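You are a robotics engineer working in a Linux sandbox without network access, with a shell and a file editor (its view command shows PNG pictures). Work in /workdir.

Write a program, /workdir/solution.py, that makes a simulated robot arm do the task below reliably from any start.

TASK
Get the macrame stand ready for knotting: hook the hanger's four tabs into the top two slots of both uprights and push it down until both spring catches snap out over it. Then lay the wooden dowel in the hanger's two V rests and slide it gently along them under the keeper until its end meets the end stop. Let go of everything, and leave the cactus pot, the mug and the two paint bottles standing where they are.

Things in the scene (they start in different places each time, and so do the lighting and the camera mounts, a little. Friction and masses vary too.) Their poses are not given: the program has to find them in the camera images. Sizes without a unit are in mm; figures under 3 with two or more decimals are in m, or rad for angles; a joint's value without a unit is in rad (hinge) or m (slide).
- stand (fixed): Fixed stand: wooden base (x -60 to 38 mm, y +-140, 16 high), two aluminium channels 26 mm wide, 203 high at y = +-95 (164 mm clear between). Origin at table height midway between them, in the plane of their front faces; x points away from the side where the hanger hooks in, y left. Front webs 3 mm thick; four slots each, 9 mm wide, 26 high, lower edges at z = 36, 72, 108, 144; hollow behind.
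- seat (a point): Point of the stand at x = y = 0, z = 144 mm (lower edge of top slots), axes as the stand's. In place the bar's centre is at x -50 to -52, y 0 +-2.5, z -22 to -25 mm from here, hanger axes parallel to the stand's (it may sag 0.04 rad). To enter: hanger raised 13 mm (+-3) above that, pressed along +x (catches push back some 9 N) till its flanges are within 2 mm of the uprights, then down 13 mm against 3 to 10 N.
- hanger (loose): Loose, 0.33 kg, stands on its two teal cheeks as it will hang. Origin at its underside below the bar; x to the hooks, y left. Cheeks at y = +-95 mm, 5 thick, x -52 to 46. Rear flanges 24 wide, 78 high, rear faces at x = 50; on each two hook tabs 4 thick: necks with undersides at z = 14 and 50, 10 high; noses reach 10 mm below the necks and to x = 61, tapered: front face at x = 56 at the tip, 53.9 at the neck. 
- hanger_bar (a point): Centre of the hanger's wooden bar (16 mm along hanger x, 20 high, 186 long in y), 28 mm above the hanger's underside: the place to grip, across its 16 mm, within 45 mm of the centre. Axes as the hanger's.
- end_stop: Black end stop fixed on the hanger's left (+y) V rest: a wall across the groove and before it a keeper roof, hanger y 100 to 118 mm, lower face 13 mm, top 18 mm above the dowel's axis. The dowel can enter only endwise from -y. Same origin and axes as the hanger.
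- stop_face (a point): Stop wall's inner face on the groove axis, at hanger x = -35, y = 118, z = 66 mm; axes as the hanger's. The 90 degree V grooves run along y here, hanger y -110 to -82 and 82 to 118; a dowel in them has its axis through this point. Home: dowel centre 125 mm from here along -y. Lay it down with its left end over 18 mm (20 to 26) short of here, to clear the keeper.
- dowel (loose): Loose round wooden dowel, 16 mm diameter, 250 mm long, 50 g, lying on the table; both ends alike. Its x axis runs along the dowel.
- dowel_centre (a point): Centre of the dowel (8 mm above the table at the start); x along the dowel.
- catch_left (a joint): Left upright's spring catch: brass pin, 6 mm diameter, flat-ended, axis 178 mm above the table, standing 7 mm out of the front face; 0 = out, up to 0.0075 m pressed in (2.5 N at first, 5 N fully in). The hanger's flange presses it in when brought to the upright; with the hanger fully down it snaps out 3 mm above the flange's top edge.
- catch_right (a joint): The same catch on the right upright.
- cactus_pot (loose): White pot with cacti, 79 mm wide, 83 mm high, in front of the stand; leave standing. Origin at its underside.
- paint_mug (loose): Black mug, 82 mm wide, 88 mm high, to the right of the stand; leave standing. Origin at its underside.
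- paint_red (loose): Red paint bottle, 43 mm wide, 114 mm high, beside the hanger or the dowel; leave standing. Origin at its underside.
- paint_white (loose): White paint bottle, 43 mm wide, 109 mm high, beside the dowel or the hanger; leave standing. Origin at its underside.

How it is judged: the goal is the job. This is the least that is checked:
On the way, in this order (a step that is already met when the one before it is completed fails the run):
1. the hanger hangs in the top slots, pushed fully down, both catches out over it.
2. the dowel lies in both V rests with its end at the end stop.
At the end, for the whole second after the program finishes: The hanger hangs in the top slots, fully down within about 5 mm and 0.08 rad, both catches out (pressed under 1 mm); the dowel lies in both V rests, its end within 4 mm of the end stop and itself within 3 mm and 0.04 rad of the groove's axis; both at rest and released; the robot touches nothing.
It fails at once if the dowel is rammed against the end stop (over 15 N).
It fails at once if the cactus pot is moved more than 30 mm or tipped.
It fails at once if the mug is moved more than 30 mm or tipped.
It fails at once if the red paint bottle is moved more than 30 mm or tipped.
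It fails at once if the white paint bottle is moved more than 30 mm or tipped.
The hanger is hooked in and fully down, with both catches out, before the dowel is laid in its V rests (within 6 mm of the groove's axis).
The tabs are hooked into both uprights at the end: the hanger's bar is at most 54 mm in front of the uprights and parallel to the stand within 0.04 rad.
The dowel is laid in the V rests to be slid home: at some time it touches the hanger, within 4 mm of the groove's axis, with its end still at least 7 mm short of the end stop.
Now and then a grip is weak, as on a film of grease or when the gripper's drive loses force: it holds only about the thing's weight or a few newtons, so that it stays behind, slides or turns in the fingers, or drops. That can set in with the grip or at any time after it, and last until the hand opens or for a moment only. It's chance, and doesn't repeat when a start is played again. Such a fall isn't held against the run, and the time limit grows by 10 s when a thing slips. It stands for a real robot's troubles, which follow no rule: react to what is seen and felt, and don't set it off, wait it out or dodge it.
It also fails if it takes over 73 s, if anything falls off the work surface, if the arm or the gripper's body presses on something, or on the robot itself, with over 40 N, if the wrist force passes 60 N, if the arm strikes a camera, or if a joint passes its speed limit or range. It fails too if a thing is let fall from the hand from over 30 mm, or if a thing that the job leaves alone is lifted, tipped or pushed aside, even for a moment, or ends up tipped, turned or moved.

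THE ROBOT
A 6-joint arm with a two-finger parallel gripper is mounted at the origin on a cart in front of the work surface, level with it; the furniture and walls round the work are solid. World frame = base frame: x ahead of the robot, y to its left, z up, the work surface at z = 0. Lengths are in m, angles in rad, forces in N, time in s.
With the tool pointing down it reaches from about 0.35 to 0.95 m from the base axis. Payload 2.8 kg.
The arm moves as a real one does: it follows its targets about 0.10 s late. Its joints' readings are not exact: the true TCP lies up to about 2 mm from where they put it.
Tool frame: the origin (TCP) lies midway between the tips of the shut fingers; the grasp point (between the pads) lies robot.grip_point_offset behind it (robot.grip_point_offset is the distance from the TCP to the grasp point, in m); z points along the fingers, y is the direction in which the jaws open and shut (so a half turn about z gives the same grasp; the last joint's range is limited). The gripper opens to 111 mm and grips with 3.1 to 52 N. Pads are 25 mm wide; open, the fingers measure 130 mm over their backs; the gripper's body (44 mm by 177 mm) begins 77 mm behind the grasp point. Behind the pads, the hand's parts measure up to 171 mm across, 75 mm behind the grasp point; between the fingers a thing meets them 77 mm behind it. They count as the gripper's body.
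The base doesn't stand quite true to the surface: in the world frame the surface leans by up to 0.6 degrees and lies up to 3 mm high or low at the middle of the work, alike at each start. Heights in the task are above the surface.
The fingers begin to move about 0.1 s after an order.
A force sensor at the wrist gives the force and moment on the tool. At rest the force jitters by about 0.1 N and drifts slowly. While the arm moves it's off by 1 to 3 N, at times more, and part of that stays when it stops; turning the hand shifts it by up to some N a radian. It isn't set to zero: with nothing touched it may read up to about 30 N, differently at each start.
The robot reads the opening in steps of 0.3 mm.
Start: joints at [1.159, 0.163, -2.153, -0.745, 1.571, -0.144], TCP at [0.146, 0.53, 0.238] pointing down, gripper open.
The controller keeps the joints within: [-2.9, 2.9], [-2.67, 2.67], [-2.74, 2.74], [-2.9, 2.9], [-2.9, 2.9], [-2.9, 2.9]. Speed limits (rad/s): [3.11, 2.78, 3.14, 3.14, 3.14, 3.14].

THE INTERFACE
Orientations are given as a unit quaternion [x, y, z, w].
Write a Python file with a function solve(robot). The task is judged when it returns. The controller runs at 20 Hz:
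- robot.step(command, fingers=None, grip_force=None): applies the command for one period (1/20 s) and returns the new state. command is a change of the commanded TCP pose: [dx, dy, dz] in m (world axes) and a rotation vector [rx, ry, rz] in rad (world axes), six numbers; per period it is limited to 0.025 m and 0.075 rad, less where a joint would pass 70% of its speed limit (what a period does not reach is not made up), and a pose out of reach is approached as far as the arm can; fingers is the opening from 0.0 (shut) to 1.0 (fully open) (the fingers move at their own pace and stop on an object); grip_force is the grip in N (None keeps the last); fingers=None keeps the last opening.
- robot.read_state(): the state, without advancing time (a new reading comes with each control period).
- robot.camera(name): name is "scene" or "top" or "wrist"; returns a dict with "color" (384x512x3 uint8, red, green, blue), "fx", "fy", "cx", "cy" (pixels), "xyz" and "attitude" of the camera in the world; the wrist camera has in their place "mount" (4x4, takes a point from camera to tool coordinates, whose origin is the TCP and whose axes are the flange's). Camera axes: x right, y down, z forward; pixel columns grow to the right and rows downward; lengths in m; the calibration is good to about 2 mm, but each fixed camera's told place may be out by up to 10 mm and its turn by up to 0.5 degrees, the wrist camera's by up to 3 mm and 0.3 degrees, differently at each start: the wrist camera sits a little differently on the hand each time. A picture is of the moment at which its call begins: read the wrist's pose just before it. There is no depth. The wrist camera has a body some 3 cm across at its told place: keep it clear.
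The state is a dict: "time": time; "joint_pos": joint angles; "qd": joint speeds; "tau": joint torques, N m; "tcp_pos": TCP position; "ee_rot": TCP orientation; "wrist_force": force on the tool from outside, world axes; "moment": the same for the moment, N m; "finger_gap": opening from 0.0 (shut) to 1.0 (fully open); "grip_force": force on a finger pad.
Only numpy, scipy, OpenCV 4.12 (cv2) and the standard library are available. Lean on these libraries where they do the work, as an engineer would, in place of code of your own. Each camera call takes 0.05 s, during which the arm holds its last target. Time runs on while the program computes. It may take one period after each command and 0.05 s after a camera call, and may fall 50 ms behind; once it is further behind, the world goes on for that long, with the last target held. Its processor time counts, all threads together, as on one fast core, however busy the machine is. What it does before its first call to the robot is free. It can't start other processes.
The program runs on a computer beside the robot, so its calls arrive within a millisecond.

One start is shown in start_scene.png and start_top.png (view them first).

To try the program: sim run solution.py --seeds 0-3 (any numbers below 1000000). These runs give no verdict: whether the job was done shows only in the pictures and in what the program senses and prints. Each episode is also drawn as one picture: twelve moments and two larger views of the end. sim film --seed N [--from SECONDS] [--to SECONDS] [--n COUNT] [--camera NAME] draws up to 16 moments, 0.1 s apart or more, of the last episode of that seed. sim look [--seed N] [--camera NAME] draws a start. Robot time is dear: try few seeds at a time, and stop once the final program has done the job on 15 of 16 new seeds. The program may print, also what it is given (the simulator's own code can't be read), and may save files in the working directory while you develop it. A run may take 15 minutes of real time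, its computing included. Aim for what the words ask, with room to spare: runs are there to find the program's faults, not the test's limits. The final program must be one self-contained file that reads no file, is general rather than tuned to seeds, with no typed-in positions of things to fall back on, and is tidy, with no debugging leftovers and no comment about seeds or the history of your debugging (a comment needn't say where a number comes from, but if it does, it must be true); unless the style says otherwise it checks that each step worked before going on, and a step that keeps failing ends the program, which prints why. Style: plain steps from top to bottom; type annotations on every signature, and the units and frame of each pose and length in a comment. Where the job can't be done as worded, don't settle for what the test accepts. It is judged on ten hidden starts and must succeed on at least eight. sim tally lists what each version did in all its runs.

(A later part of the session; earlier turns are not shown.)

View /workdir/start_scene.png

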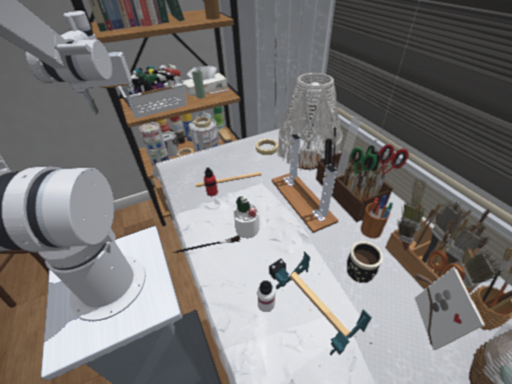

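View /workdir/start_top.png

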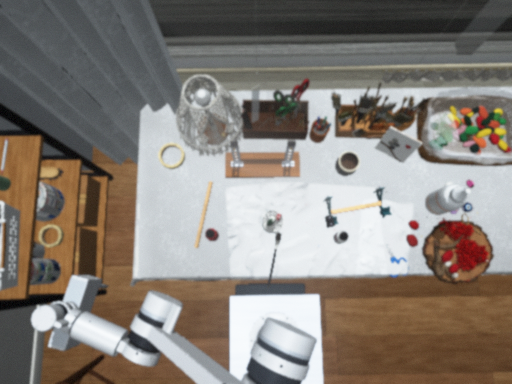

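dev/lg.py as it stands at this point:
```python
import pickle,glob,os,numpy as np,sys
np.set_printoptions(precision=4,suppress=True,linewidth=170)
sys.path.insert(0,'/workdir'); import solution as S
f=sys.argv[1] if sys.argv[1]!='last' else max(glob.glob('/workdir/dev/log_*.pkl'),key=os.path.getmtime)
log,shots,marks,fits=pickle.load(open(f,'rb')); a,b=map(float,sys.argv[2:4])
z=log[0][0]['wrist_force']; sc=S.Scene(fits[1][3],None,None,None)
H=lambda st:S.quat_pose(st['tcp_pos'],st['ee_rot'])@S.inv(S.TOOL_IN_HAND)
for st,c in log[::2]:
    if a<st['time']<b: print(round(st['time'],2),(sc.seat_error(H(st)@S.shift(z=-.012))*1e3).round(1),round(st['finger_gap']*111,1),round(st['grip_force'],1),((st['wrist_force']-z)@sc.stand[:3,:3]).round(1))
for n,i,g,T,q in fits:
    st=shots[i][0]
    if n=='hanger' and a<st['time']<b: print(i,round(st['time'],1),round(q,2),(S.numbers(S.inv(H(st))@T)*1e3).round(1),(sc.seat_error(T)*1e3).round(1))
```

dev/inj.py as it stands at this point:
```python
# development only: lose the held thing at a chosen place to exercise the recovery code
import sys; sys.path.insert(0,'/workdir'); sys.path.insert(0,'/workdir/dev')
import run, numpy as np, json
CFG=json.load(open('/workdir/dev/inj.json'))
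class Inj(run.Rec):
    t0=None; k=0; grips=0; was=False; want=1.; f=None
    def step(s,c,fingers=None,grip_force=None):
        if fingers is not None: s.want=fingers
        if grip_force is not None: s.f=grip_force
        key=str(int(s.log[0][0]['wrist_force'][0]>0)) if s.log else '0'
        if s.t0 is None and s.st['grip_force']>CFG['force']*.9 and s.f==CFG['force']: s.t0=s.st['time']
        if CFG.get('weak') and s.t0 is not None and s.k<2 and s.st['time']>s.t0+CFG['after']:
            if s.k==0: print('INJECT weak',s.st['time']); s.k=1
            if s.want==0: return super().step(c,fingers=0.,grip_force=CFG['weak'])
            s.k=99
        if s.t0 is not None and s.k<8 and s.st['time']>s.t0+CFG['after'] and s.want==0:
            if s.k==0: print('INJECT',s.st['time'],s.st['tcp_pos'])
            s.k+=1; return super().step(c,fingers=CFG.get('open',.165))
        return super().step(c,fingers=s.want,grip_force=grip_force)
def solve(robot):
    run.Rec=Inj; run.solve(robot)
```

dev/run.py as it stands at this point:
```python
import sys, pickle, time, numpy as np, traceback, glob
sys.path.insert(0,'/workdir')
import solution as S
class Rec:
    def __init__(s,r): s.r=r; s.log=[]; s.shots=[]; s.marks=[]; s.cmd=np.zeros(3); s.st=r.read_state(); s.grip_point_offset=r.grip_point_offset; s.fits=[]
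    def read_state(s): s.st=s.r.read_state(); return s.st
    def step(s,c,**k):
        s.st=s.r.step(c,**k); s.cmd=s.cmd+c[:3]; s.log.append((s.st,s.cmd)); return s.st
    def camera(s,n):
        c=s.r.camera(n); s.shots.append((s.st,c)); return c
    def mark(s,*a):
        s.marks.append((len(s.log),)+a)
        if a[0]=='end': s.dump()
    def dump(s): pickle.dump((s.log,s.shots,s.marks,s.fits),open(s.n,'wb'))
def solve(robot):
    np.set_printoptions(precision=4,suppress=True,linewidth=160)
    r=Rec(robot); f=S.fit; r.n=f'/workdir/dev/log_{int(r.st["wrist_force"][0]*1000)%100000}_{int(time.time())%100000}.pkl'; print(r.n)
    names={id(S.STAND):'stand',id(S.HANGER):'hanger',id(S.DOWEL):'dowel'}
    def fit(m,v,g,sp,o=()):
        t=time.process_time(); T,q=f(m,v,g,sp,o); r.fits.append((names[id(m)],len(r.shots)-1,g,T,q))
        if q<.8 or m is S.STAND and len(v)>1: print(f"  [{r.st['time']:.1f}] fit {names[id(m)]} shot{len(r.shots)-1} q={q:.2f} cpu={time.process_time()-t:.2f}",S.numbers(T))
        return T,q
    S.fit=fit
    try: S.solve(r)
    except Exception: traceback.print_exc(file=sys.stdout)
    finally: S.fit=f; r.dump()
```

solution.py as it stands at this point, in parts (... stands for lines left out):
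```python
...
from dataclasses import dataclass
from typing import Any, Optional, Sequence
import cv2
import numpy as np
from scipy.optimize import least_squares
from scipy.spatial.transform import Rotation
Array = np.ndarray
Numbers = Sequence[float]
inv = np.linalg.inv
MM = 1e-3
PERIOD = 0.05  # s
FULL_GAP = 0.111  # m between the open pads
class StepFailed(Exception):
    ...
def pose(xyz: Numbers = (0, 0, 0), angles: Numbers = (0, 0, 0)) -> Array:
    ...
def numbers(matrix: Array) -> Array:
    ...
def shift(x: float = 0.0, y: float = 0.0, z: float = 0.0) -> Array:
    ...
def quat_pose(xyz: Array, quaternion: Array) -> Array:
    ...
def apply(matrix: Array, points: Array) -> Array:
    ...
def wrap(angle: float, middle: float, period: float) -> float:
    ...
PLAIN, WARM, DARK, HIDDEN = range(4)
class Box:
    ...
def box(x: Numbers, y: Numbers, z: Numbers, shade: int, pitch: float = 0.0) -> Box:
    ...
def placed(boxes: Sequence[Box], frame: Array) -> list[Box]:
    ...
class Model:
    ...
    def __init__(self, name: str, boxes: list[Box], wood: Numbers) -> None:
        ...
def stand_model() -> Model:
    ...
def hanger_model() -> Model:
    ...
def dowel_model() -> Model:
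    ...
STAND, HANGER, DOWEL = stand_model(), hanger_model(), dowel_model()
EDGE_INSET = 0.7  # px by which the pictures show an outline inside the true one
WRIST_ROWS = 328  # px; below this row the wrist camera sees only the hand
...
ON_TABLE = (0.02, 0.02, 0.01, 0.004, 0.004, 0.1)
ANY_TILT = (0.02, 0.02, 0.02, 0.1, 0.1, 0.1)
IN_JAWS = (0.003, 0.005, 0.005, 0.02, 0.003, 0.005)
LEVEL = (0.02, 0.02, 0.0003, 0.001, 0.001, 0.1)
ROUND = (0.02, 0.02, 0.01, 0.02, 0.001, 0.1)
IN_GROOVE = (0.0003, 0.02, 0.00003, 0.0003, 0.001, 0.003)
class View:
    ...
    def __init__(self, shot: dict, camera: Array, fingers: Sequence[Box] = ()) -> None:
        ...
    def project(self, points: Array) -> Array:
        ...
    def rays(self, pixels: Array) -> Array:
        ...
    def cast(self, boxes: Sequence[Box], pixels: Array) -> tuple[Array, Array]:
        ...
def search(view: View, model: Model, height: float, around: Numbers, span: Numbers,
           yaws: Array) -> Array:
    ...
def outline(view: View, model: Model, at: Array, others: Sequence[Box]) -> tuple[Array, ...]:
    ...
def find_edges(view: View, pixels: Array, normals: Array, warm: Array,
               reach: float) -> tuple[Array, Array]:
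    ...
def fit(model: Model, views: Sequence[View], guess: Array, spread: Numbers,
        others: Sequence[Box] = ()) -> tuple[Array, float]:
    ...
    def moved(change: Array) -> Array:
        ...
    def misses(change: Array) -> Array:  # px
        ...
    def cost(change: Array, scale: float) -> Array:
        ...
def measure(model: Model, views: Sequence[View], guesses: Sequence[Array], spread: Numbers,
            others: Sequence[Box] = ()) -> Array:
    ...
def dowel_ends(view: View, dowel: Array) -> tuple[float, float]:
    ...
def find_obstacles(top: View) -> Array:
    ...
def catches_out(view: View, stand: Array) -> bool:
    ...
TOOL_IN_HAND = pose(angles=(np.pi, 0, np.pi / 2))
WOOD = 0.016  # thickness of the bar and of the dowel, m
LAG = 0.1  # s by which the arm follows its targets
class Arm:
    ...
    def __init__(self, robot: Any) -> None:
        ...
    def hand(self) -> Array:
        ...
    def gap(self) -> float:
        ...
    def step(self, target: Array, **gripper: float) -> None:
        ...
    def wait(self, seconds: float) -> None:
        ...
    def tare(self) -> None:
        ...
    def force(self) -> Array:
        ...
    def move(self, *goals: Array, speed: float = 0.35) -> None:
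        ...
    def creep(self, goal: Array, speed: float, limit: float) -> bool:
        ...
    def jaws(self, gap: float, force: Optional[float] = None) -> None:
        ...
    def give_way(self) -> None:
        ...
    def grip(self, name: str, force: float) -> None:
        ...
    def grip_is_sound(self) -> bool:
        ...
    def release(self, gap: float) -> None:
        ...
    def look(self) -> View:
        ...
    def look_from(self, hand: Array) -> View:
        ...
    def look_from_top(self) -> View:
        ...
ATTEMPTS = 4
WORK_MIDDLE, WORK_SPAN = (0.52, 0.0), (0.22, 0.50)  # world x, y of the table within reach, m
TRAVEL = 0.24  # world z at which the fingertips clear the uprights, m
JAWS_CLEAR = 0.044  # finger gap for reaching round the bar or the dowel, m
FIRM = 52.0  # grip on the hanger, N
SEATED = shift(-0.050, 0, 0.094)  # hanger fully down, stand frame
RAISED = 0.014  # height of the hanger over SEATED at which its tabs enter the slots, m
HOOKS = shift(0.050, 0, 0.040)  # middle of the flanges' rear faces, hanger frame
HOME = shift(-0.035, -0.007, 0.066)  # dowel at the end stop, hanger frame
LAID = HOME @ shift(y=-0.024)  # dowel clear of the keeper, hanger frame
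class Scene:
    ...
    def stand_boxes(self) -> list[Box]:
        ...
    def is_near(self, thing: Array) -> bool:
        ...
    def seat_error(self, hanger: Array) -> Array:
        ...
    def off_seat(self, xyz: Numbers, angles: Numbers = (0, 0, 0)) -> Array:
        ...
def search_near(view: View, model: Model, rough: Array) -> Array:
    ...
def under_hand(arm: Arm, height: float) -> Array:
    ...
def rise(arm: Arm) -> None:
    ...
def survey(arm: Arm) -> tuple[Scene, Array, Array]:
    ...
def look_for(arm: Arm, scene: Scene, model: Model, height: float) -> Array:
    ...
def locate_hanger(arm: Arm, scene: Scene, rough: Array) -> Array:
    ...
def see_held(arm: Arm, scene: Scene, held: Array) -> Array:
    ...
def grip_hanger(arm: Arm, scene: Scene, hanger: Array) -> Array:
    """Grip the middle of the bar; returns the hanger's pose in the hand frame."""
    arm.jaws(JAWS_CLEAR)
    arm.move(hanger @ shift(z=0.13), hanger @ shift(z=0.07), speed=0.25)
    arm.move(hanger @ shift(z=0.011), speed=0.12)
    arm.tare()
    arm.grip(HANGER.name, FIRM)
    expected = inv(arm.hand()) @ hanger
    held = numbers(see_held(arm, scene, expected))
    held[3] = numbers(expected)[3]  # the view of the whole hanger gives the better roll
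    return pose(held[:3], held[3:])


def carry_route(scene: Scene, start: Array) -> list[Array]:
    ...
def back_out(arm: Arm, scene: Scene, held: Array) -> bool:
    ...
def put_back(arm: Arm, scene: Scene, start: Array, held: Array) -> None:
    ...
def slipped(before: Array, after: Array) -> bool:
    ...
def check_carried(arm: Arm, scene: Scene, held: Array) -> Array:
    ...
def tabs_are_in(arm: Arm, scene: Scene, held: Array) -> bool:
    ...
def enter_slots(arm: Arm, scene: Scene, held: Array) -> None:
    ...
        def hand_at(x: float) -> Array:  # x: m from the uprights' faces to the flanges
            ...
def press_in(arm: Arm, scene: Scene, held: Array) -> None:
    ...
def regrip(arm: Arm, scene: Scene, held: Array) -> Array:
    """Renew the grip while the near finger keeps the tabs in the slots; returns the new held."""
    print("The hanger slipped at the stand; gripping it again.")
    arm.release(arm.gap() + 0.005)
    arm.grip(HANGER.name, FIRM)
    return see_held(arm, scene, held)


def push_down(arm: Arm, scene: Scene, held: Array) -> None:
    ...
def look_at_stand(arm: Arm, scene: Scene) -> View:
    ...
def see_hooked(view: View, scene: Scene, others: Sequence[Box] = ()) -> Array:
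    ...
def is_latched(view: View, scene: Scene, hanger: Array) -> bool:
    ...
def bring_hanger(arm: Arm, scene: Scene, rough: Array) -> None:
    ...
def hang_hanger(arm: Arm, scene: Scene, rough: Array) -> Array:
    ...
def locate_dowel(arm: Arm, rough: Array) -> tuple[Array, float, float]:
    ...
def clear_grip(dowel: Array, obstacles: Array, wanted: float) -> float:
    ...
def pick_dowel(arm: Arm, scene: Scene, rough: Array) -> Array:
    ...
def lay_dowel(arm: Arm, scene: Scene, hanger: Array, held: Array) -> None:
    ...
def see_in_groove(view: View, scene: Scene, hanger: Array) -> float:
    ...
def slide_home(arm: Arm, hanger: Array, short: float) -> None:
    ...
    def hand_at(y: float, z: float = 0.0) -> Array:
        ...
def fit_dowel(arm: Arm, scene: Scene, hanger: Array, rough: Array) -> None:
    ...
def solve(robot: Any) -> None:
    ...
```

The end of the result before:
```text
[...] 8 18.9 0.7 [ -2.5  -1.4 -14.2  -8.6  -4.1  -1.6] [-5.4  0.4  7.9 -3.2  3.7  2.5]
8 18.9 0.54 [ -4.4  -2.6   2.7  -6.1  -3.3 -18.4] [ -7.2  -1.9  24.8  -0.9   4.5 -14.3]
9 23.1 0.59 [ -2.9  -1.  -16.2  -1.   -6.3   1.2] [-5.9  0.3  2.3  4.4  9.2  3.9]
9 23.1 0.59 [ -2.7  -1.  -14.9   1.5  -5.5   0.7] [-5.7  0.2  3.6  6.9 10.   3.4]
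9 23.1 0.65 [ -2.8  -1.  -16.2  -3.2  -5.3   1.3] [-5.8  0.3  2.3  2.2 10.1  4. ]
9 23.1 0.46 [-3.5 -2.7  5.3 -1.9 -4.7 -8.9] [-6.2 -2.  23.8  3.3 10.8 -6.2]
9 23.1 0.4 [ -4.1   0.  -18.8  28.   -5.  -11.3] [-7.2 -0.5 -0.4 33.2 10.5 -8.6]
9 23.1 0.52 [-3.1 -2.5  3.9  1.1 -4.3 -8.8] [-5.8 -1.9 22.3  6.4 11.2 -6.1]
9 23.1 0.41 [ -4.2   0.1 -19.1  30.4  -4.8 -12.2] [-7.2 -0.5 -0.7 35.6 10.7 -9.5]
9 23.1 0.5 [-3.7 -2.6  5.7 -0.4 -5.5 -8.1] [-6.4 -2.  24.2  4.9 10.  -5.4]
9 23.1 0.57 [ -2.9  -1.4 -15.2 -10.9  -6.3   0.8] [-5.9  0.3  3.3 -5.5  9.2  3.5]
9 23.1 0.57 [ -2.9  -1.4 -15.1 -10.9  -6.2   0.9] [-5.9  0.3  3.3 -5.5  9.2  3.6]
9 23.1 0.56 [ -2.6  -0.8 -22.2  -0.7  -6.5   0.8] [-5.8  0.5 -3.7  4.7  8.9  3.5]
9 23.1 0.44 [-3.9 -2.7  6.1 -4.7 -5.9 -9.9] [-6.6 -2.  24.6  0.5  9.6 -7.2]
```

```bash
cd /workdir && python3 dev/lg.py last 24 46 | awk 'NR%2==0 || /^[0-9]+ /' | head -150; sim film --seed 18 --from 17 --to 32 --n 16 --camera wrist
```

```text
24.17 [-2.7  1.1  6.1  5.4 15.4  2.1] 17.3 51.9 [-15.   -1.6  12. ]
24.37 [-2.6  1.1  6.2  5.3 15.4  1.4] 17.3 51.9 [-22.8  -1.1  13.6]
24.57 [-2.7  1.1  6.2  5.3 15.   1.4] 17.3 51.9 [-15.6  -1.5  11.3]
24.77 [-4.3  1.4  6.9  4.8  9.8  1.4] 17.0 51.8 [ 4.4 -1.   3.4]
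24.97 [-11.7   2.6   6.6   5.3  13.    3. ] 17.0 51.9 [ 0.5 -0.5 -2.7]
25.17 [-16.2   3.4   7.4   5.   11.2   4.8] 17.0 51.9 [ 0.7 -0.3 -3.3]
25.37 [-19.    2.7   8.4   4.7   9.4   4. ] 17.0 51.9 [ 0.  -0.1 -3.5]
25.57 [-29.2   0.7  17.1   4.2   5.    4. ] 17.0 51.9 [ 1.2  0.4 -4.7]
25.77 [-56.2 -20.2  44.8   1.5 -11.   10.2] 17.0 51.9 [-0.1  1.7 -1.7]
25.97 [-76.5 -74.   50.2   1.2 -12.4   8.4] 17.0 51.9 [-0.5 -0.9 -4.5]
26.17 [ -95.8 -131.2   50.5    2.5   -9.4    7.2] 17.0 51.9 [-0.5 -0.2 -3.6]
26.37 [-117.5 -186.7   50.3    4.    -4.2    7. ] 17.0 51.9 [-0.  -1.4 -3.1]
26.57 [-134.6 -241.5   56.1   -1.4   -9.8   25.2] 17.0 51.9 [-0.9 -1.1 -3.6]
26.77 [-141.1 -285.8   58.6   -7.3  -13.7  119.4] 17.0 51.9 [-0.2 -1.5 -3.3]
26.97 [-142.9 -305.    57.4   -7.2  -12.6  176.2] 17.0 51.9 [ 0.1 -1.1 -3.6]
27.17 [-142.3 -306.    54.3   -2.4   -9.3  182.6] 17.0 51.9 [-0.2 -0.6 -2.7]
27.37 [-138.2 -310.4   35.1  -11.8  -14.5  182.9] 17.0 51.9 [ 0.7 -0.2 -2.6]
27.57 [-138.6 -309.9   -8.2   -5.2  -10.   182.8] 17.0 51.9 [ 0.6 -1.  -4.6]
27.77 [-139.1 -309.3  -46.2   -0.    -6.5  182.8] 17.0 51.9 [-0.1 -0.9 -3.5]
27.97 [-139.9 -308.6  -56.8    0.5   -5.7  182.8] 16.0 8.2 [ 0.8 -0.6 -3.5]
28.17 [-140.2 -308.4  -56.4   -1.5   -6.8  182.8] 16.0 8.0 [-0.  -0.1 -3.7]
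28.37 [-139.  -309.6  -57.2   -9.4  -12.3  182.9] 16.0 8.0 [ 0.1 -0.3 -2.7]
28.57 [-141.1 -307.6  -72.5   -0.9   -5.5  182.8] 16.0 8.0 [-0.1  0.1 -3.8]
28.77 [-142.2 -306.5  -83.7    1.8   -3.7  182.7] 16.0 8.0 [ 0.5 -2.5 -1.2]
28.97 [-141.6 -308.   -90.1   -3.    -3.3  182.7] 16.0 8.0 [-10.   -0.8  12.5]
29.17 [-141.6 -308.2  -91.    -3.8   -3.2  182.7] 16.0 8.0 [-10.8  -0.4  12.3]
29.37 [-140.8 -308.4  -90.6   -3.8   -5.3  182.8] 35.4 0.0 [ 0.3 -0.6  0.3]
29.57 [-140.1 -308.7  -90.2   -4.1   -7.   182.8] 43.8 0.0 [-0.1 -0.4  0.1]
29.77 [-140.4 -308.3  -90.5   -1.1   -5.7  182.8] 44.0 0.0 [-0.2 -0.6 -0.5]
29.97 [-139.3 -309.4  -63.4    2.2   -3.5  182.8] 44.0 0.0 [ 0.6 -0.9 -0.8]
30.17 [-139.8 -309.    -9.8   -3.1   -7.1  182.8] 44.0 0.0 [ 0.7 -0.8 -0.6]
30.37 [-141.6 -307.3   39.1   -0.3   -5.2  182.8] 44.0 0.0 [-0.2 -0.5  0.5]
30.57 [-141.9 -307.1   89.2   -0.9   -5.7  182.8] 44.0 0.0 [-0.7 -1.1  0.5]
30.77 [-141.6 -307.4  129.    -7.6  -10.2  182.8] 44.0 0.0 [-0.1  0.1  1. ]
30.97 [-142.4 -306.6  132.7   -3.1   -7.1  183.4] 46.7 0.0 [-0.  -0.8 -0.2]
31.17 [-139.6 -309.4  124.2  -16.7  -16.4  183.6] 69.5 0.0 [ 0.3 -0.2  2.5]
31.37 [-140.7 -308.2   73.2   -5.7   -8.9  183.4] 79.7 0.0 [-0.5 -0.4 -1.4]
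31.57 [-141.  -307.9   61.9   -4.6   -8.1  183.4] 79.9 0.0 [ 0.2 -0.5  0.4]
31.82 [-141.5 -307.4   63.4   -7.7  -10.3  183.4] 79.9 0.0 [-0.2 -0.5 -0.4]
32.02 [-141.4 -307.9   64.3  -14.3  -13.6  182.4] 66.6 0.0 [-0.4 -0.4  0.6]
32.22 [-140.5 -308.8   40.4  -22.9  -19.5  180.6] 45.6 0.0 [ 0.1 -0.8  1.5]
32.42 [-142.  -307.3  -11.8  -10.4  -10.9  179.6] 44.0 0.0 [-0.4 -0.7 -0.7]
32.62 [-142.8 -306.4  -33.3   -4.3   -6.7  179.4] 44.0 0.0 [ 0.2 -0.5 -0.9]
32.82 [-141.  -308.2  -31.1  -14.4  -13.7  179.4] 44.0 0.0 [ 0.  -0.3  0.5]
33.02 [-141.3 -307.9  -51.1  -11.8  -11.9  179.3] 44.0 0.0 [-0.7 -1.8  0.2]
33.22 [-143.8 -305.3  -79.    -2.9   -5.7  179.2] 44.0 0.0 [-0.1 -0.6  0.1]
33.42 [-144.8 -304.5  -94.3    0.7   -2.4  179.2] 44.0 0.0 [-0.1 -0.6 -0.1]
33.62 [-142.9 -306.4  -93.1   -4.6   -6.   179.2] 44.0 0.0 [ 0.1 -0.6 -0.3]
33.82 [-142.4 -306.9  -92.8   -5.5   -6.6  179.2] 30.7 0.0 [-0.  -0.3  0. ]
34.02 [-142.3 -307.   -92.7   -5.8   -6.8  179.2] 16.0 16.0 [-1.6  0.5  1.6]
34.22 [-142.3 -307.   -92.7   -5.8   -6.8  179.2] 15.7 34.0 [-0.8  0.2  0.9]
34.42 [-142.3 -307.   -92.7   -5.7   -6.9  179.2] 15.7 52.0 [-0.4 -0.1  0.5]
34.67 [-142.3 -307.   -92.6   -6.    -7.   179.2] 15.7 52.0 [-0.1 -0.4 -3.5]
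34.87 [-141.1 -308.2  -82.6   -7.9   -8.3  179.2] 15.7 52.0 [ 0.1 -0.8 -4.7]
35.07 [-138.3 -310.8  -43.4  -15.4  -13.5  179.7] 15.7 52.0 [ 0.5 -1.  -3.8]
35.27 [-140.4 -307.6   -3.3  -12.6  -11.5  181.1] 15.7 52.0 [ 0.   0.  -3.5]
35.47 [-141.3 -306.2   35.1  -10.9  -10.3  181.8] 15.7 52.0 [-0.3 -0.1 -4.3]
35.67 [-140.8 -306.4   58.7  -15.4  -13.4  182.2] 15.7 52.0 [-0.4 -0.7 -2.5]
35.87 [-140.5 -304.4   57.5   -9.6   -9.5  174. ] 15.7 52.0 [-0.6 -1.6 -3.7]
36.07 [-139.3 -276.5   49.4    7.9    5.2   81.7] 15.7 52.0 [-0.3 -1.2 -3.7]
36.27 [-126.9 -222.    49.9    5.3    6.7    8.9] 15.7 52.0 [-0.2 -0.4 -2. ]
36.47 [-104.9 -156.6   47.8    2.4    7.6    2.9] 15.7 52.0 [-0.9  0.6 -3.8]
36.67 [-85.3 -88.8  45.9   1.7   7.3   3.2] 15.7 52.0 [-0.6  0.  -3.3]
36.87 [-64.  -26.1  43.5   1.1   5.1   5.8] 15.7 52.0 [ 0.4 -0.2 -3.7]
37.12 [-54.3   1.   42.3   1.8   2.6   7.3] 15.7 52.0 [ 0.  -0.8 -3.2]
37.32 [-52.6   0.9  40.    3.5   4.9   4.9] 15.7 52.0 [-1.2 -0.5 -3.2]
37.52 [-39.8  -0.8  26.3   3.6   1.4   2.1] 15.7 52.0 [ 0.3 -0.4 -3.1]
37.72 [-31.1   0.   11.7   5.2   5.5   3.1] 15.7 52.0 [-0.2 -0.4 -4.4]
37.92 [-29.4   0.7  12.6   4.4   1.    4.4] 15.7 52.0 [-0.6 -0.3 -3.6]
38.17 [-29.3   0.9  12.7   4.3   0.4   4.7] 15.7 52.0 [-0.5 -0.4 -4. ]
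38.37 [-26.    0.7  15.7   3.2  -6.4   4.8] 15.7 52.0 [-0.2 -0.6 -3.7]
38.57 [-21.9   0.7  19.    2.6 -13.8   4.9] 15.7 52.0 [-0.1 -0.5 -3.3]
38.77 [-19.9   0.8  18.7   3.1 -11.    4.9] 15.7 52.0 [ 0.  -0.7 -3.3]
38.97 [-18.1   0.9  15.6   4.1  -5.1   4.8] 15.7 52.0 [ 0.1 -0.7 -3.4]
39.17 [-15.5   1.   15.1   4.3  -3.9   4.8] 15.7 52.0 [-0.  -0.2 -3.4]
39.37 [-13.3   1.   14.9   4.3  -3.5   4.8] 15.7 52.0 [-0.4 -0.7 -3.6]
39.57 [-11.9   1.   14.9   4.4  -3.4   4.8] 15.7 52.0 [-0.1 -0.2 -3.5]
39.77 [-10.6   1.   14.9   4.4  -3.4   4.8] 15.7 52.0 [-0.3 -0.5 -3.3]
39.97 [-9.2  1.  14.8  4.4 -3.3  4.8] 15.7 52.0 [-0.  -0.7 -3.5]
40.17 [-7.8  1.  14.8  4.4 -3.3  4.8] 15.7 52.0 [-0.1 -0.6 -3.4]
40.37 [-6.8  1.  14.5  4.4 -2.4  4.5] 15.7 52.0 [-5.2 -0.8 -1.9]
40.57 [-5.5  1.  14.5  4.4 -2.2  4.9] 15.7 52.0 [-6.3 -0.9 -1.7]
40.77 [-4.2  1.  14.4  4.4 -2.1  4.9] 15.7 52.1 [-7.3 -1.1 -1. ]
40.97 [-2.8  1.  14.4  4.4 -2.   5. ] 15.7 52.1 [-8.  -0.9 -0.7]
41.17 [-1.5  1.  14.3  4.4 -1.9  4.7] 15.7 52.1 [-9.  -1.  -0.5]
41.37 [-0.5  1.  14.1  4.5 -1.   4.3] 15.7 52.1 [-19.8  -0.7   8.2]
41.57 [-0.5  1.1 13.8  4.4 -0.2  4.5] 15.7 52.1 [-19.5  -0.4   7.9]
41.77 [-0.7  1.1 12.6  4.8  1.6  4.5] 15.7 52.1 [-9.3 -0.6  2.3]
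41.97 [-1.1  1.2 10.9  5.3  4.4  4.5] 15.7 52.1 [-8.9 -0.4  2.4]
42.17 [-1.5  1.2  9.1  5.7  7.2  4.4] 15.7 52.1 [-9.5 -0.4  1.7]
42.37 [-1.1  1.1  8.   5.9  8.5  4.4] 15.7 52.2 [-9.5 -0.2  2.5]
42.57 [-1.1  1.   6.4  5.7 10.8  4.4] 15.7 52.2 [-9.2 -0.   2.6]
42.77 [-1.1  1.   4.9  6.1 12.9  4.4] 15.7 52.2 [-9.  -0.2  2.1]
42.97 [-1.   0.9  3.2  5.8 15.3  4.4] 15.7 52.0 [-1.   0.4 -3.3]
43.17 [-0.9  1.   1.8  4.4 17.4  4.7] 15.7 52.0 [-3.5 -1.5 -0.9]
43.37 [-0.7  1.1  0.7  4.2 18.3  4.9] 15.7 52.1 [-7.9 -0.2  3.9]
43.57 [-0.3  1.   0.   4.3 18.2  4.9] 15.7 52.2 [-10.    1.1   9.5]
43.82 [-0.1  1.  -0.7  4.4 19.   4.9] 15.7 52.1 [-19.5   2.1  22.1]
44.02 [ 0.5  0.9 -0.4  4.4 18.3  4.9] 29.1 0.0 [-0.1 -0.7  0. ]
44.22 [ 0.5  0.9 -0.5  4.4 18.4  4.9] 43.5 0.0 [-0.1 -0.5  0.1]
44.42 [-1.5  1.1 -0.6  5.2 28.3  4.9] 44.0 0.0 [-0.2 -0.6 -1.3]
44.62 [-1.6  1.3 36.2  5.5 30.3  4.9] 44.0 0.0 [ 0.5 -0.9 -0.7]
44.82 [-0.4  1.5 90.9  4.  20.8  4.9] 44.0 0.0 [ 0.8 -0.2 -0. ]
45.02 [  0.    1.7 127.3   2.9  14.2   5. ] 44.0 0.0 [ 0.7 -0.6  0.5]
45.22 [ -1.6   2.  128.9   4.1  21.5   4.9] 46.7 0.0 [ 0.3 -0.4  0.2]
45.42 [ -8.1   2.4 138.6   4.9  25.4   8. ] 69.5 0.0 [-0.5 -0.4 -1. ]
45.62 [-16.4  -4.4 174.8   0.   -4.5   5.8] 88.9 0.0 [-0.1 -0.5  0.5]
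45.82 [-17.8  -8.  177.3   0.1  -4.6   2. ] 89.9 0.0 [-0.2 -0.4 -0.4]
10 31.7 0.97 [  -2.1    1.4 -166.2   -1.7    1.8   -3.7] [-142.  -307.3  -91.6   -8.2   -7.7  179.8]
11 34.5 0.89 [ -1.   -0.4 -12.3   3.9  -3.   -4.8] [-143.2 -307.9  -92.9   -1.8   -9.9  174.5]
12 37.0 0.82 [ -1.1  -0.4 -12.5   5.   -4.8  -7.4] [-56.7  -2.2  42.2   6.4  -1.9   2.1]
13 38.1 0.92 [ -0.8  -0.7 -12.1   0.7  -5.5  -5.7] [-30.3  -0.2  12.8   5.   -4.9  -1.1]
14 43.7 0.79 [ -1.4  -0.9 -11.6  -4.1  -5.8  -6.4] [-1.7 -0.   0.1  0.2 13.2 -1.5]
15 45.9 0.97 [  16.2    9.2 -188.4    0.6  -29.9   -1.4] [ -2.1   0.7   2.4   0.7 -34.4   0. ]
picture: /workdir/pics/part_7_18.png
```

View /workdir/pics/part_7_18.png

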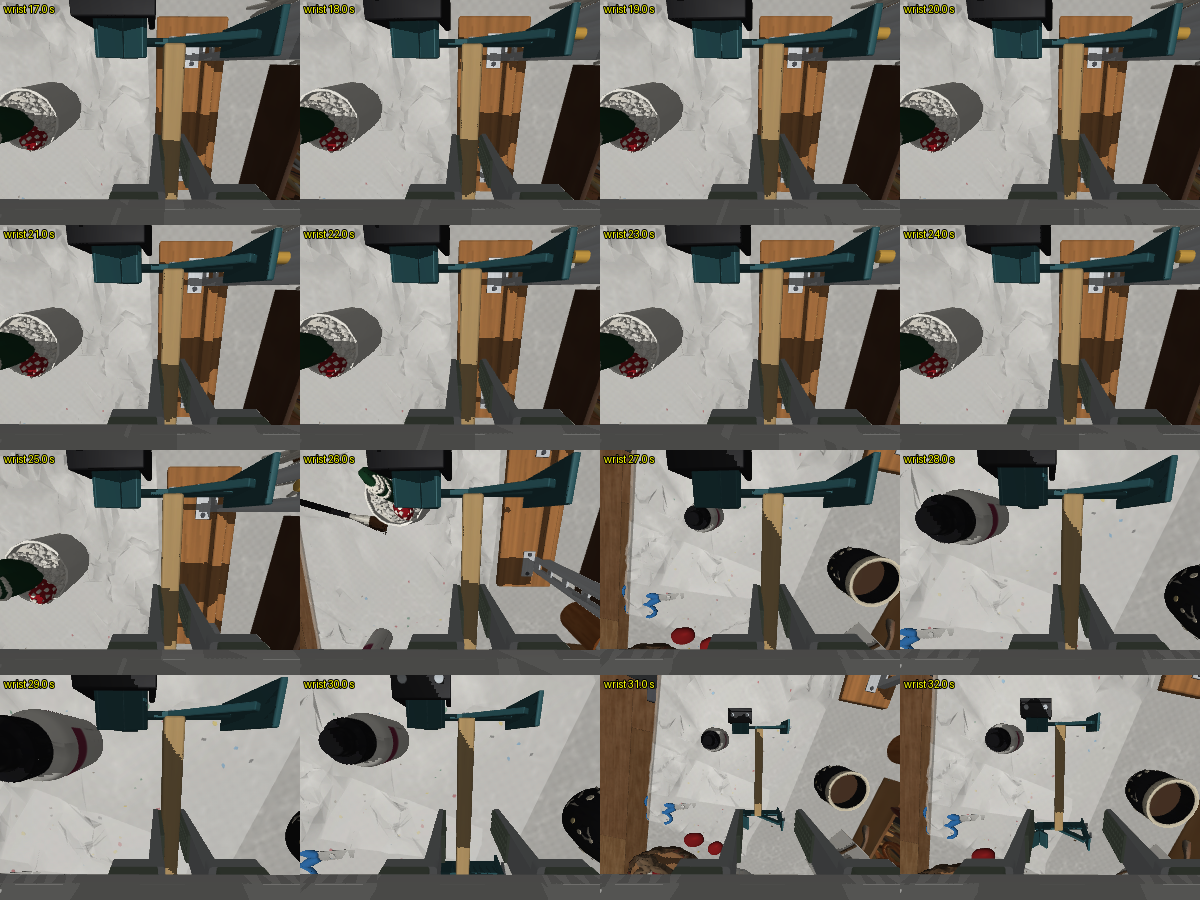

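```bash
cd /workdir && python3 - <<'E'
s=open('solution.py').read()
a='''    arm.grip(HANGER.name, FIRM)
    return see_held(arm, scene, held)
'''
assert s.count(a)==1
s=s.replace(a,'''    arm.grip(HANGER.name, FIRM)
    if not arm.grip_is_sound():
        raise StepFailed("the hanger stays askew in the fingers")
    return see_held(arm, scene, held)
''')
open('solution.py','w').write(s)
E
echo '{"force":52,"after":7.75,"weak":6}' > dev/inj.json; sim run dev/inj.py --seeds 105 | grep -v "fit "; python3 dev/lg.py last 17 33 | awk 'NR%2==0 || /^[0-9]+ /'
```

```text
seed 105: ran (66.1 s, 0.4 s of it while the program computed)
  peaks (forces smoothed over 0.04 s; joint_speed as a share of its limit): {'wrist_N': 34.37, 'joint_speed': 0.4}
  printed:
    /workdir/dev/log_6917_22399.pkl
    INJECT weak 17.3
    The hanger slipped at the stand; gripping it again.
    Trouble with the hanger: the hanger stays askew in the fingers.
    Done: the hanger is latched and the dowel lies at the end stop.
seed 105 drawn, picture: /workdir/pics/film_46_105.png
1 run
17.15 [-3.3  1.5 11.   5.2  5.3  0.9] 15.7 52.2 [-8.8 -0.2  3.4]
17.35 [-3.2  1.5  9.4  5.7  7.5  0.9] 16.5 6.2 [-6.7  0.1 -5.6]
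17.55 [-3.5  1.5  8.1  6.2  9.8  0.9] 19.4 3.4 [-6.3  0.1 -5.8]
17.75 [-3.2  1.4  8.4  5.7  9.7  0.9] 19.9 15.4 [-33.4   3.8  10.8]
17.95 [-3.4  1.4  8.1  5.8 10.8  0.9] 19.4 15.2 [-32.3   3.2  12.8]
18.15 [-3.4  1.4  8.1  5.8 10.7  0.9] 19.4 15.2 [-32.2   3.5  12.8]
18.35 [-3.5  1.4  8.1  5.8 10.8  0.9] 19.4 15.2 [-31.8   3.   13.4]
18.55 [-4.7  1.5  7.   5.4 13.3  0.9] 17.8 15.4 [-20.7  -0.7   8.9]
18.75 [-4.7  1.6  7.1  5.7 12.8  0.9] 17.6 24.1 [-5.6  1.5  0.9]
18.95 [-4.7  1.6  7.2  5.6 12.5  0.9] 17.3 41.6 [-6.3  1.5  2.9]
19.15 [-4.7  1.5  7.2  5.6 12.5  0.9] 17.0 50.4 [-5.9  1.1  3.5]
19.35 [-6.4  1.9  8.3  4.7  8.5  0.9] 16.8 50.2 [ 2.  -0.8 -0.6]
19.55 [-11.5   3.1  10.2   3.8   5.7   3.3] 16.2 51.0 [ 2.8 -4.9 -2.3]
19.75 [-16.2   4.3   9.8   4.4   7.1   5.9] 16.2 50.9 [-0.   0.2 -3.1]
19.95 [-19.9   2.9  10.3   4.2   5.8   4. ] 16.2 50.9 [-0.3  0.1 -3.3]
20.15 [-23.1   1.6  11.9   4.1   5.    2.3] 16.2 50.9 [ 0.8 -0.2 -3.7]
20.35 [-46.    5.5  31.9   2.9   0.4   0. ] 16.2 50.9 [-0.4 -2.2 -2.6]
20.55 [-69.1  42.6  51.4   0.1 -13.4  -9.2] 16.2 50.9 [ 0.2 -0.2 -2. ]
20.75 [-89.4 100.2  49.5   0.8  -2.   -7. ] 16.2 50.9 [-0.6 -0.3 -4.3]
20.95 [-107.2  157.2   52.8    0.1   -4.5   -7.3] 16.2 50.9 [ 0.3  0.1 -3.8]
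21.15 [-123.5  207.5   54.8    1.4   -6.4  -51.5] 16.2 50.9 [ 0.3  0.2 -2.3]
21.35 [-128.9  238.1   58.5    6.2  -13.  -201.9] 16.2 50.9 [ 0.4  1.5 -2.5]
21.55 [-130.8  251.4   57.1    6.7  -11.  -287.4] 16.2 50.9 [ 0.1  0.4 -2.1]
21.75 [-131.1  254.2   53.3    4.7   -3.7 -294.8] 16.2 50.9 [-0.4 -0.5 -3.4]
21.95 [-125.7  257.    34.4   11.4  -13.1 -292.8] 16.2 50.9 [ 0.2 -1.  -2.2]
22.15 [-126.4  256.3   -9.1    6.7   -6.  -292.9] 16.2 50.9 [ 0.6 -0.5 -2.5]
22.35 [-127.4  255.5  -47.4    2.7   -0.1 -293. ] 16.2 50.9 [-0.1 -0.1 -4. ]
22.55 [-128.5  255.3  -58.     2.6    1.1 -293.4] 16.0 8.0 [ 0.2  0.2 -2.9]
22.75 [-129.3  256.3  -57.5    4.4   -0.7 -291.4] 16.0 8.0 [-0.   0.3 -2.9]
22.95 [-127.5  257.1  -57.8   10.5   -9.7 -291.6] 16.0 8.0 [-0.3  0.1 -2.3]
23.15 [-130.5  256.   -73.3    4.     0.1 -291.7] 16.0 8.0 [ 0.3  0.  -2.8]
23.35 [-132.2  255.3  -84.6    1.9    3.4 -291.7] 16.0 8.0 [ 0.1 -0.2 -2.7]
23.55 [-131.   255.7  -91.6    3.4    1.8 -291.6] 16.0 8.0 [-9.9 -1.4 12.9]
23.75 [-130.8  256.   -92.1    5.4    1.3 -291.6] 16.0 8.0 [-4.2  0.5  4.1]
23.95 [-129.5  256.4  -91.5    6.6   -0.8 -291.7] 35.4 0.0 [-0.2 -0.3  0.3]
24.15 [-129.4  256.4  -91.5    6.7   -0.9 -291.7] 43.8 0.0 [-0.5 -0.1  0.1]
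24.35 [-129.4  256.4  -90.9    6.3   -0.5 -291.7] 44.0 0.0 [ 0.  -0.3 -0.3]
24.55 [-127.5  257.2  -63.7    3.7    2.  -291.7] 44.0 0.0 [ 1.4  0.4 -1. ]
24.75 [-128.8  257.4  -10.4    6.7   -2.5 -291.6] 44.0 0.0 [-0.2 -0.3 -0.9]
24.95 [-130.3  257.6   39.2    5.8   -1.2 -291.7] 44.0 0.0 [-0.3 -0.6  0.7]
25.15 [-130.5  258.1   89.4    6.5   -2.2 -291.6] 44.0 0.0 [-0.2 -0.6 -0.2]
25.35 [-130.1  258.8  127.5   11.2   -9.3 -291.6] 44.0 0.0 [-0.6 -0.7  0.7]
25.55 [-131.4  258.4  129.8    7.    -3.1 -291.6] 46.7 0.0 [-0.2  0.1 -0. ]
25.75 [-127.4  259.2  120.9   11.7  -18.2 -290.6] 69.5 0.0 [ 0.2 -0.4  3.2]
25.95 [-129.3  258.4   69.7   -4.1   -9.7 -290.6] 79.7 0.0 [ 0.3 -0.2 -1.9]
26.15 [-129.9  258.2   58.4   -6.9   -8.8 -291. ] 79.9 0.0 [ 0.3  0.  -0.1]
26.4 [-130.5  258.    60.4   -4.3  -12.9 -291.3] 79.9 0.0 [-0.1 -0.1 -0.3]
26.6 [-130.1  258.2   61.5    0.1  -19.3 -291.3] 66.6 0.0 [-0.  -0.1  0.4]
26.8 [-128.6  259.2   37.4    8.2  -26.6 -286. ] 45.6 0.0 [0.2 0.2 0.8]
27.0 [-130.8  258.5  -15.     0.9  -10.9 -283.3] 44.0 0.0 [-0.  -0.2 -0.3]
27.2 [-132.1  258.2  -35.2   -1.9   -4.  -282.3] 44.0 0.0 [ 0.   0.1 -0.8]
27.4 [-128.7  257.6  -32.5    7.   -14.4 -285. ] 44.0 0.0 [-0.1 -0.3  0.6]
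27.6 [-128.4  256.4  -51.6    6.5  -12.9 -286.8] 44.0 0.0 [ 0.2 -0.2  0.3]
27.8 [-132.   255.   -79.4    0.4   -3.6 -286.9] 44.0 0.0 [0.1 0.2 0.3]
28.0 [-133.7  254.3  -95.2   -3.1    1.7 -286.9] 44.0 0.0 [-0.2  0.1 -0.5]
28.2 [-131.   255.3  -94.2    1.2   -3.3 -286.9] 44.0 0.0 [-0.2 -0.2 -0. ]
28.4 [-130.3  255.5  -93.9    1.9   -4.4 -286.9] 30.7 0.0 [-0.1 -0.2 -0. ]
28.6 [-130.2  255.6  -93.8    2.3   -4.4 -286.9] 16.0 16.0 [ 0.6 -0.6 -0.9]
28.8 [-130.2  255.6  -93.8    2.3   -4.4 -286.9] 15.7 34.0 [ 0.8 -0.7 -1. ]
29.0 [-130.2  255.6  -93.8    2.3   -4.4 -286.8] 15.7 52.0 [ 0.7 -0.7 -1.1]
29.25 [-129.9  255.7  -93.6    2.7   -4.9 -286.8] 15.7 52.0 [-0.  -0.2 -2.6]
29.45 [-129.   256.1  -85.9    2.    -3.8 -286.9] 15.7 52.0 [ 0.2 -0.2 -4. ]
29.65 [-125.9  257.5  -46.9    6.9  -11.1 -286.8] 15.7 52.0 [-0.6  0.5 -3.2]
29.85 [-129.3  257.2   -6.6    6.3   -8.5 -286.8] 15.7 52.0 [-0.   0.3 -3.6]
30.05 [-130.6  257.4   32.2    6.4   -7.1 -286.8] 15.7 52.0 [ 0.2  0.3 -4. ]
30.25 [-130.1  258.    56.8   10.6  -12.6 -286.8] 15.7 52.0 [ 0.  -0.6 -1.8]
30.45 [-130.6  256.9   55.5    6.4   -6.2 -272.7] 15.7 52.0 [-0.1  0.2 -3.4]
30.65 [-127.2  240.6   52.     2.7    2.1 -149.5] 15.7 52.0 [ 0.1  0.9 -3.2]
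30.85 [-120.1  200.7   50.8    2.8    7.6  -18.1] 15.7 52.0 [-0.8  0.5 -3. ]
31.05 [-102.7  138.2   49.7    5.2    6.     2.7] 15.7 52.0 [-0.6  0.  -2. ]
31.25 [-80.1  72.1  46.6   7.2   4.2   2.2] 15.7 52.0 [-0.   0.3 -3.6]
31.45 [-60.   15.2  45.1   6.1  -1.8  -1.8] 15.7 52.0 [-0.1 -2.  -2.9]
31.7 [-56.    1.3  43.    4.6   1.8   0.4] 15.7 52.0 [-0.3  0.1 -2.9]
31.9 [-52.8   0.3  38.9   4.4   4.6   0.6] 15.7 52.0 [-1.   0.4 -3.2]
32.1 [-39.4  -1.6  21.5   4.4   4.8  -1. ] 15.7 52.0 [-0.  -0.8 -2.5]
32.3 [-32.6  -0.   12.3   4.3   4.6   0.4] 15.7 52.0 [-0.1 -0.1 -3.4]
32.5 [-31.5   1.   13.4   3.5   1.2   1.7] 15.7 52.0 [-0.6 -0.1 -2.9]
32.75 [-31.3   1.3  13.6   3.3   0.6   1.9] 15.7 52.0 [-0.9  0.4 -3.6]
32.95 [-27.1   1.   17.    1.5  -7.3   2. ] 15.7 52.0 [-0.5  0.  -2.5]
8 26.3 0.95 [  -1.    -2.  -164.7    5.8    7.1    3.8] [-130.   255.1  -93.2    0.9   -4.8 -287.5]
9 29.1 0.91 [  1.2  -0.9 -13.1  -0.1  -3.3  -1.9] [-129.4  254.4  -94.8    2.2   -7.7 -288.8]
10 31.6 0.91 [  1.3  -1.1 -13.   -1.8  -5.6  -2.4] [-55.6   2.   42.6   3.6  -4.7  -5.1]
11 32.6 0.94 [  1.4  -1.2 -12.9  -3.5  -5.6  -1.7] [-30.3   0.   12.8  -0.1  -4.7   0.2]
```

```bash
cd /workdir && cat > dev/inj3.py <<'E'
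# development only: let go half way down once
import sys; sys.path.insert(0,'/workdir'); sys.path.insert(0,'/workdir/dev')
import run, numpy as np, solution as S
def solve(robot):
    real=S.push_down
    def once(arm,scene,held):
        S.push_down=real
        at=scene.seat_error(arm.target@held)
        for drop in (.003,.008):
            arm.creep(scene.off_seat(at[:3]+(-.0006,0,-drop),at[3:]+(0,1.4*drop,0))@S.inv(held),.007,17)
        print('LET GO',arm.state['time']); arm.release(S.JAWS_CLEAR)
    S.push_down=once
    try: run.solve(robot)
    finally: S.push_down=real
E
sim run dev/inj3.py --seeds 105 | grep -v "fit "; python3 dev/lg.py last 17 33 | awk 'NR%2==0 || /^[0-9]+ /'
```

```text
seed 105: stopped at 38.18 s: the force at the wrist passed 60 N (38.18 s, 0.48 s of it while the program computed)
  peaks (forces smoothed over 0.04 s; joint_speed as a share of its limit): {'wrist_N': 60.07, 'joint_speed': 0.39}
  printed:
    /workdir/dev/log_6917_22547.pkl
    Trouble with the hanger: the hanger is not between the fingers.
    Trouble with the hanger: the hanger is not between the fingers.
    LET GO 29.4333
seed 105 drawn, picture: /workdir/pics/film_47_105.png
1 run
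17.13 [-133.3  253.1   -5.8  -12.1   17.6 -289.1] 44.0 0.0 [-0.3 -0.4 -0.9]
17.33 [-131.5  254.3   48.9   -6.1    8.4 -288.9] 44.0 0.0 [ 0.6  0.4 -1.2]
17.53 [-131.3  255.    97.6   -4.8    6.4 -288.8] 44.0 0.0 [0.1 0.2 0.7]
17.73 [-130.5  255.6  124.7   -1.     0.7 -288.7] 44.0 0.0 [-0.   0.   0.7]
17.93 [-129.5  255.9  126.4   -1.2    0.9 -288.7] 51.6 0.0 [-0.1  0.2  0.5]
18.13 [-123.7  257.3  109.4   11.3  -18.1 -290.9] 75.5 0.0 [-0.6  0.2  0.7]
18.33 [-126.1  254.7   60.7   -6.4   -1.2 -293.4] 79.9 0.0 [-0.5 -0.1 -1.2]
18.53 [-125.5  254.6   58.6   -5.4   -8.4 -292.9] 79.9 0.0 [-0.   0.1 -0.2]
18.78 [-126.6  256.2   60.5   -4.   -12.7 -289.2] 79.9 0.0 [-0.1  0.2  0.4]
18.98 [-124.5  257.    60.8    3.5  -24.1 -288.9] 60.5 0.0 [-0.4 -0.1  1.2]
19.18 [-121.   258.5   24.7    6.   -22.3 -279.1] 44.6 0.0 [-0.4 -0.8  0.3]
19.38 [-122.9  257.   -24.6   -3.1   -5.8 -278.5] 44.0 0.0 [ 1.3 -0.5 -1.4]
19.58 [-122.4  256.3  -34.5   -1.3   -5.  -279.4] 44.0 0.0 [-0.5 -0.2 -0.2]
19.78 [-118.7  255.1  -34.1    7.4  -16.1 -283. ] 44.0 0.0 [-0.3  0.6  0.7]
19.98 [-120.   253.9  -59.     3.3   -9.3 -283.9] 44.0 0.0 [ 0.2  0.7 -0.1]
20.18 [-123.8  252.4  -85.4   -2.5   -0.4 -284. ] 44.0 0.0 [-0.7 -0.3 -0.6]
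20.38 [-123.7  252.4  -95.4   -3.3    0.9 -284. ] 44.0 0.0 [-0.1 -0.4  0.3]
20.58 [-121.7  253.1  -94.1    0.    -2.8 -283.9] 44.0 0.0 [-0.1 -0.3 -0.2]
20.78 [-121.2  253.3  -93.9    0.5   -3.6 -283.9] 24.6 0.0 [-0.1 -0.3 -0.2]
20.98 [-121.1  253.4  -93.9    0.8   -3.5 -283.9] 16.0 25.0 [ 0.1 -1.  -1.5]
21.18 [-121.1  253.4  -93.9    0.8   -3.5 -283.9] 15.7 43.0 [ 0.3 -0.9 -1.6]
21.38 [-121.1  253.4  -93.9    0.8   -3.5 -283.9] 15.7 52.0 [ 0.6 -0.9 -1.5]
21.63 [-121.1  253.4  -93.7    1.    -3.7 -283.9] 15.7 52.0 [-0.2 -0.2 -3.8]
21.83 [-119.1  254.2  -78.1    1.4   -4.4 -283.9] 15.7 52.0 [-0.1 -0.6 -4.1]
22.03 [-115.6  255.8  -34.5    7.8  -14.4 -283.8] 15.7 52.0 [ 0.3  0.2 -2.6]
22.23 [-120.8  254.7    3.5    3.5   -7.6 -283.9] 15.7 52.0 [-0.2 -0.4 -3.2]
22.43 [-121.   255.4   42.     6.1   -9.9 -283.8] 15.7 52.0 [-0.3  0.4 -1.7]
22.63 [-121.3  255.7   57.2    7.7  -10.4 -283.8] 15.7 52.0 [ 0.  -0.  -2.2]
22.83 [-120.2  253.9   56.     5.8   -6.4 -250.7] 15.7 52.0 [-1.   1.5 -2.7]
23.03 [-118.3  231.    50.6    0.5    6.8 -103.8] 15.7 52.0 [-0.6  0.7 -2.9]
23.23 [-107.6  184.    50.6    2.9    6.3   -4.2] 15.7 52.0 [-0.4  0.7 -3.5]
23.43 [-91.7 118.3  48.3   5.1   6.7   3.9] 15.7 52.0 [-1.3 -0.1 -2.1]
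23.63 [-71.   52.   45.7   6.9   3.2   2.8] 15.7 52.0 [-0.5 -0.2 -2.3]
23.83 [-57.    6.5  43.9   5.2  -0.6  -1.8] 15.7 52.0 [-0.2 -1.8 -2.6]
24.08 [-55.7   1.6  43.    3.8   1.4   1.4] 15.7 52.0 [-0.8  0.1 -2.7]
24.28 [-49.4  -0.1  35.8   3.6   2.4   1.4] 15.7 52.0 [-0.2 -0.1 -2. ]
24.48 [-36.8  -1.9  16.7   4.5   6.3  -2.1] 15.7 52.0 [-0.2 -0.5 -3. ]
24.68 [-31.9   0.   12.7   3.6   2.6   0.5] 15.7 52.0 [-0.7 -0.1 -2.8]
24.88 [-31.5   0.9  13.1   3.2   1.2   1.6] 15.7 52.0 [-0.4  0.  -2.9]
25.13 [-30.5   1.1  13.9   2.7  -0.8   1.7] 15.7 52.0 [-0.5 -0.1 -3. ]
25.33 [-26.1   0.8  17.6   0.8  -9.1   1.8] 15.7 52.0 [-0.8 -0.8 -3. ]
25.53 [-23.2   0.8  19.4   0.3 -11.4   1.8] 15.7 52.0 [-0.9  0.1 -3.1]
25.73 [-21.    0.9  18.2   1.   -8.2   1.8] 15.7 52.0 [-0.4 -0.3 -2.3]
25.93 [-19.    1.   15.8   2.   -3.7   1.7] 15.7 52.0 [-0.4 -0.1 -2.8]
26.13 [-16.4   1.1  15.5   2.1  -3.2   1.7] 15.7 52.0 [-0.6  0.2 -3. ]
26.33 [-14.8   1.1  15.3   2.2  -2.8   1.7] 15.7 52.0 [-0.3  0.1 -2.7]
26.53 [-13.4   1.2  15.4   3.   -3.    1.7] 15.7 52.0 [-0.3 -0.3 -2.8]
26.73 [-12.    1.2  15.3   3.   -2.9   1.7] 15.7 52.0 [-0.5 -0.3 -3.2]
26.93 [-10.6   1.2  15.3   3.   -2.9   1.7] 15.7 52.0 [-0.4  0.  -3.2]
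27.13 [-9.5  1.3 15.1  3.1 -2.2  1.2] 15.7 52.0 [-3.5  0.4 -2.2]
27.33 [-8.3  1.2 14.9  3.1 -1.8  1.6] 15.7 52.0 [-6.2 -0.2 -1.5]
27.53 [-7.   1.2 14.9  3.1 -1.7  1.7] 15.7 52.0 [-7.1 -0.5 -0.8]
27.73 [-5.6  1.2 14.9  3.1 -1.5  1.9] 15.7 52.1 [-8.3 -0.6 -0.3]
27.93 [-4.3  1.2 14.8  3.1 -1.4  1.7] 15.7 52.1 [-9.  -0.6 -0.2]
28.13 [-3.   1.2 14.8  3.1 -1.3  1.5] 15.7 52.1 [-10.   -0.6   0.1]
28.33 [-2.6  1.2 14.3  3.2  0.2  1. ] 15.7 52.2 [-22.4  -0.9  10.2]
28.53 [-2.6  1.2 14.2  3.2  0.3  1. ] 15.7 52.2 [-23.9  -0.5  12. ]
28.73 [-2.9  1.4 12.5  4.1  2.9  1.1] 15.7 52.2 [-9.5 -0.6  3.4]
28.93 [-3.4  1.5 10.6  4.7  5.8  1.1] 15.7 52.2 [-9.2 -0.4  3.3]
29.13 [-3.   1.4  9.5  5.   7.   1.1] 15.7 52.2 [-9.7  0.6  3.5]
29.33 [-3.   1.4  8.   5.5  9.1  1.1] 15.7 52.2 [-9.6 -0.1  3. ]
29.53 [-3.   1.4  6.7  5.9 11.   1.1] 15.7 52.2 [-9.4  0.1  3.8]
29.73 [-2.4  1.3  6.7  5.9 10.4  1.1] 35.1 0.0 [-0.5 -0.1 -0.2]
29.93 [-2.4  1.8  6.7  4.6 10.7  2.4] 43.8 0.0 [-0.3 -0.1  0. ]
30.13 [-3.9  2.1 12.5  6.  19.9  2.4] 44.0 0.0 [ 0.1 -0.7 -1.7]
30.33 [-2.6  2.2 59.7  4.6 13.6  2.5] 44.0 0.0 [-0.1  0.3 -0.9]
30.53 [ -2.    2.4 111.5   2.9   5.6   2.5] 44.0 0.0 [-0.5 -0.4  0.5]
30.73 [ -2.3   2.6 133.6   2.3   3.1   2.5] 44.0 0.0 [-0.3 -0.3  0.2]
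30.93 [ -4.    2.8 131.6   3.4  11.6   2.5] 51.6 0.0 [ 0.   0.2 -0.7]
31.13 [-11.5   0.6 150.2   4.   13.2   6.2] 75.5 0.0 [-0.6  0.6 -0.5]
31.33 [-16.8  -6.3 177.5  -0.5  -6.5   3.7] 89.6 0.0 [-0.9 -0.1  0.8]
31.53 [-17.7  -8.5 176.9   0.2  -3.8   1.3] 89.9 0.0 [-0.4 -0.1 -0. ]
31.78 [-17.7  -9.4 175.1   1.   -0.9   0.2] 82.3 0.0 [-0.4  0.  -0.2]
31.98 [-13.6  -9.5 162.3  -2.6 -40.1  -1.9] 58.4 0.0 [-0.3  0.2  1.1]
32.18 [-10.4  -6.6 117.   -0.  -78.7  -7.1] 44.3 0.0 [-0.7  1.3  0.2]
32.38 [ -8.2  -5.6  72.5   2.8 -74.7  -7.6] 44.0 0.0 [-0.6  0.1 -0.4]
32.58 [ -7.4  -3.2  65.    3.8 -78.6  -5.9] 44.0 0.0 [-0.7  0.1  0.4]
32.78 [ -6.   -0.3  65.9   1.8 -92.   -2. ] 44.0 0.0 [-0.7 -0.1  0.5]
32.98 [ -4.9   0.7  42.2   3.1 -87.4  -1.2] 44.0 0.0 [-0.3 -0.2  0.1]
8 18.6 0.94 [   3.6   -0.4 -164.6    4.     6.8    6.8] [-120.9  253.   -93.1   -0.5   -4.1 -284.3]
9 21.4 0.91 [  1.2  -0.8 -12.9  -0.1  -3.4  -1.7] [-120.4  252.2  -94.5    0.7   -6.9 -285.6]
10 23.9 0.86 [  1.3  -0.9 -12.9  -0.2  -6.   -2.6] [-55.2   2.   42.5   4.7  -5.   -4.2]
11 24.9 0.87 [  1.3  -0.9 -12.9  -0.   -5.7  -2.7] [-30.4  -0.   12.5   3.1  -4.6  -1. ]
12 31.5 0.98 [  16.5    9.9 -183.8    3.7  -80.4   -1.9] [ -4.    1.2   9.1   4.  -84.2  -0.7]
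```

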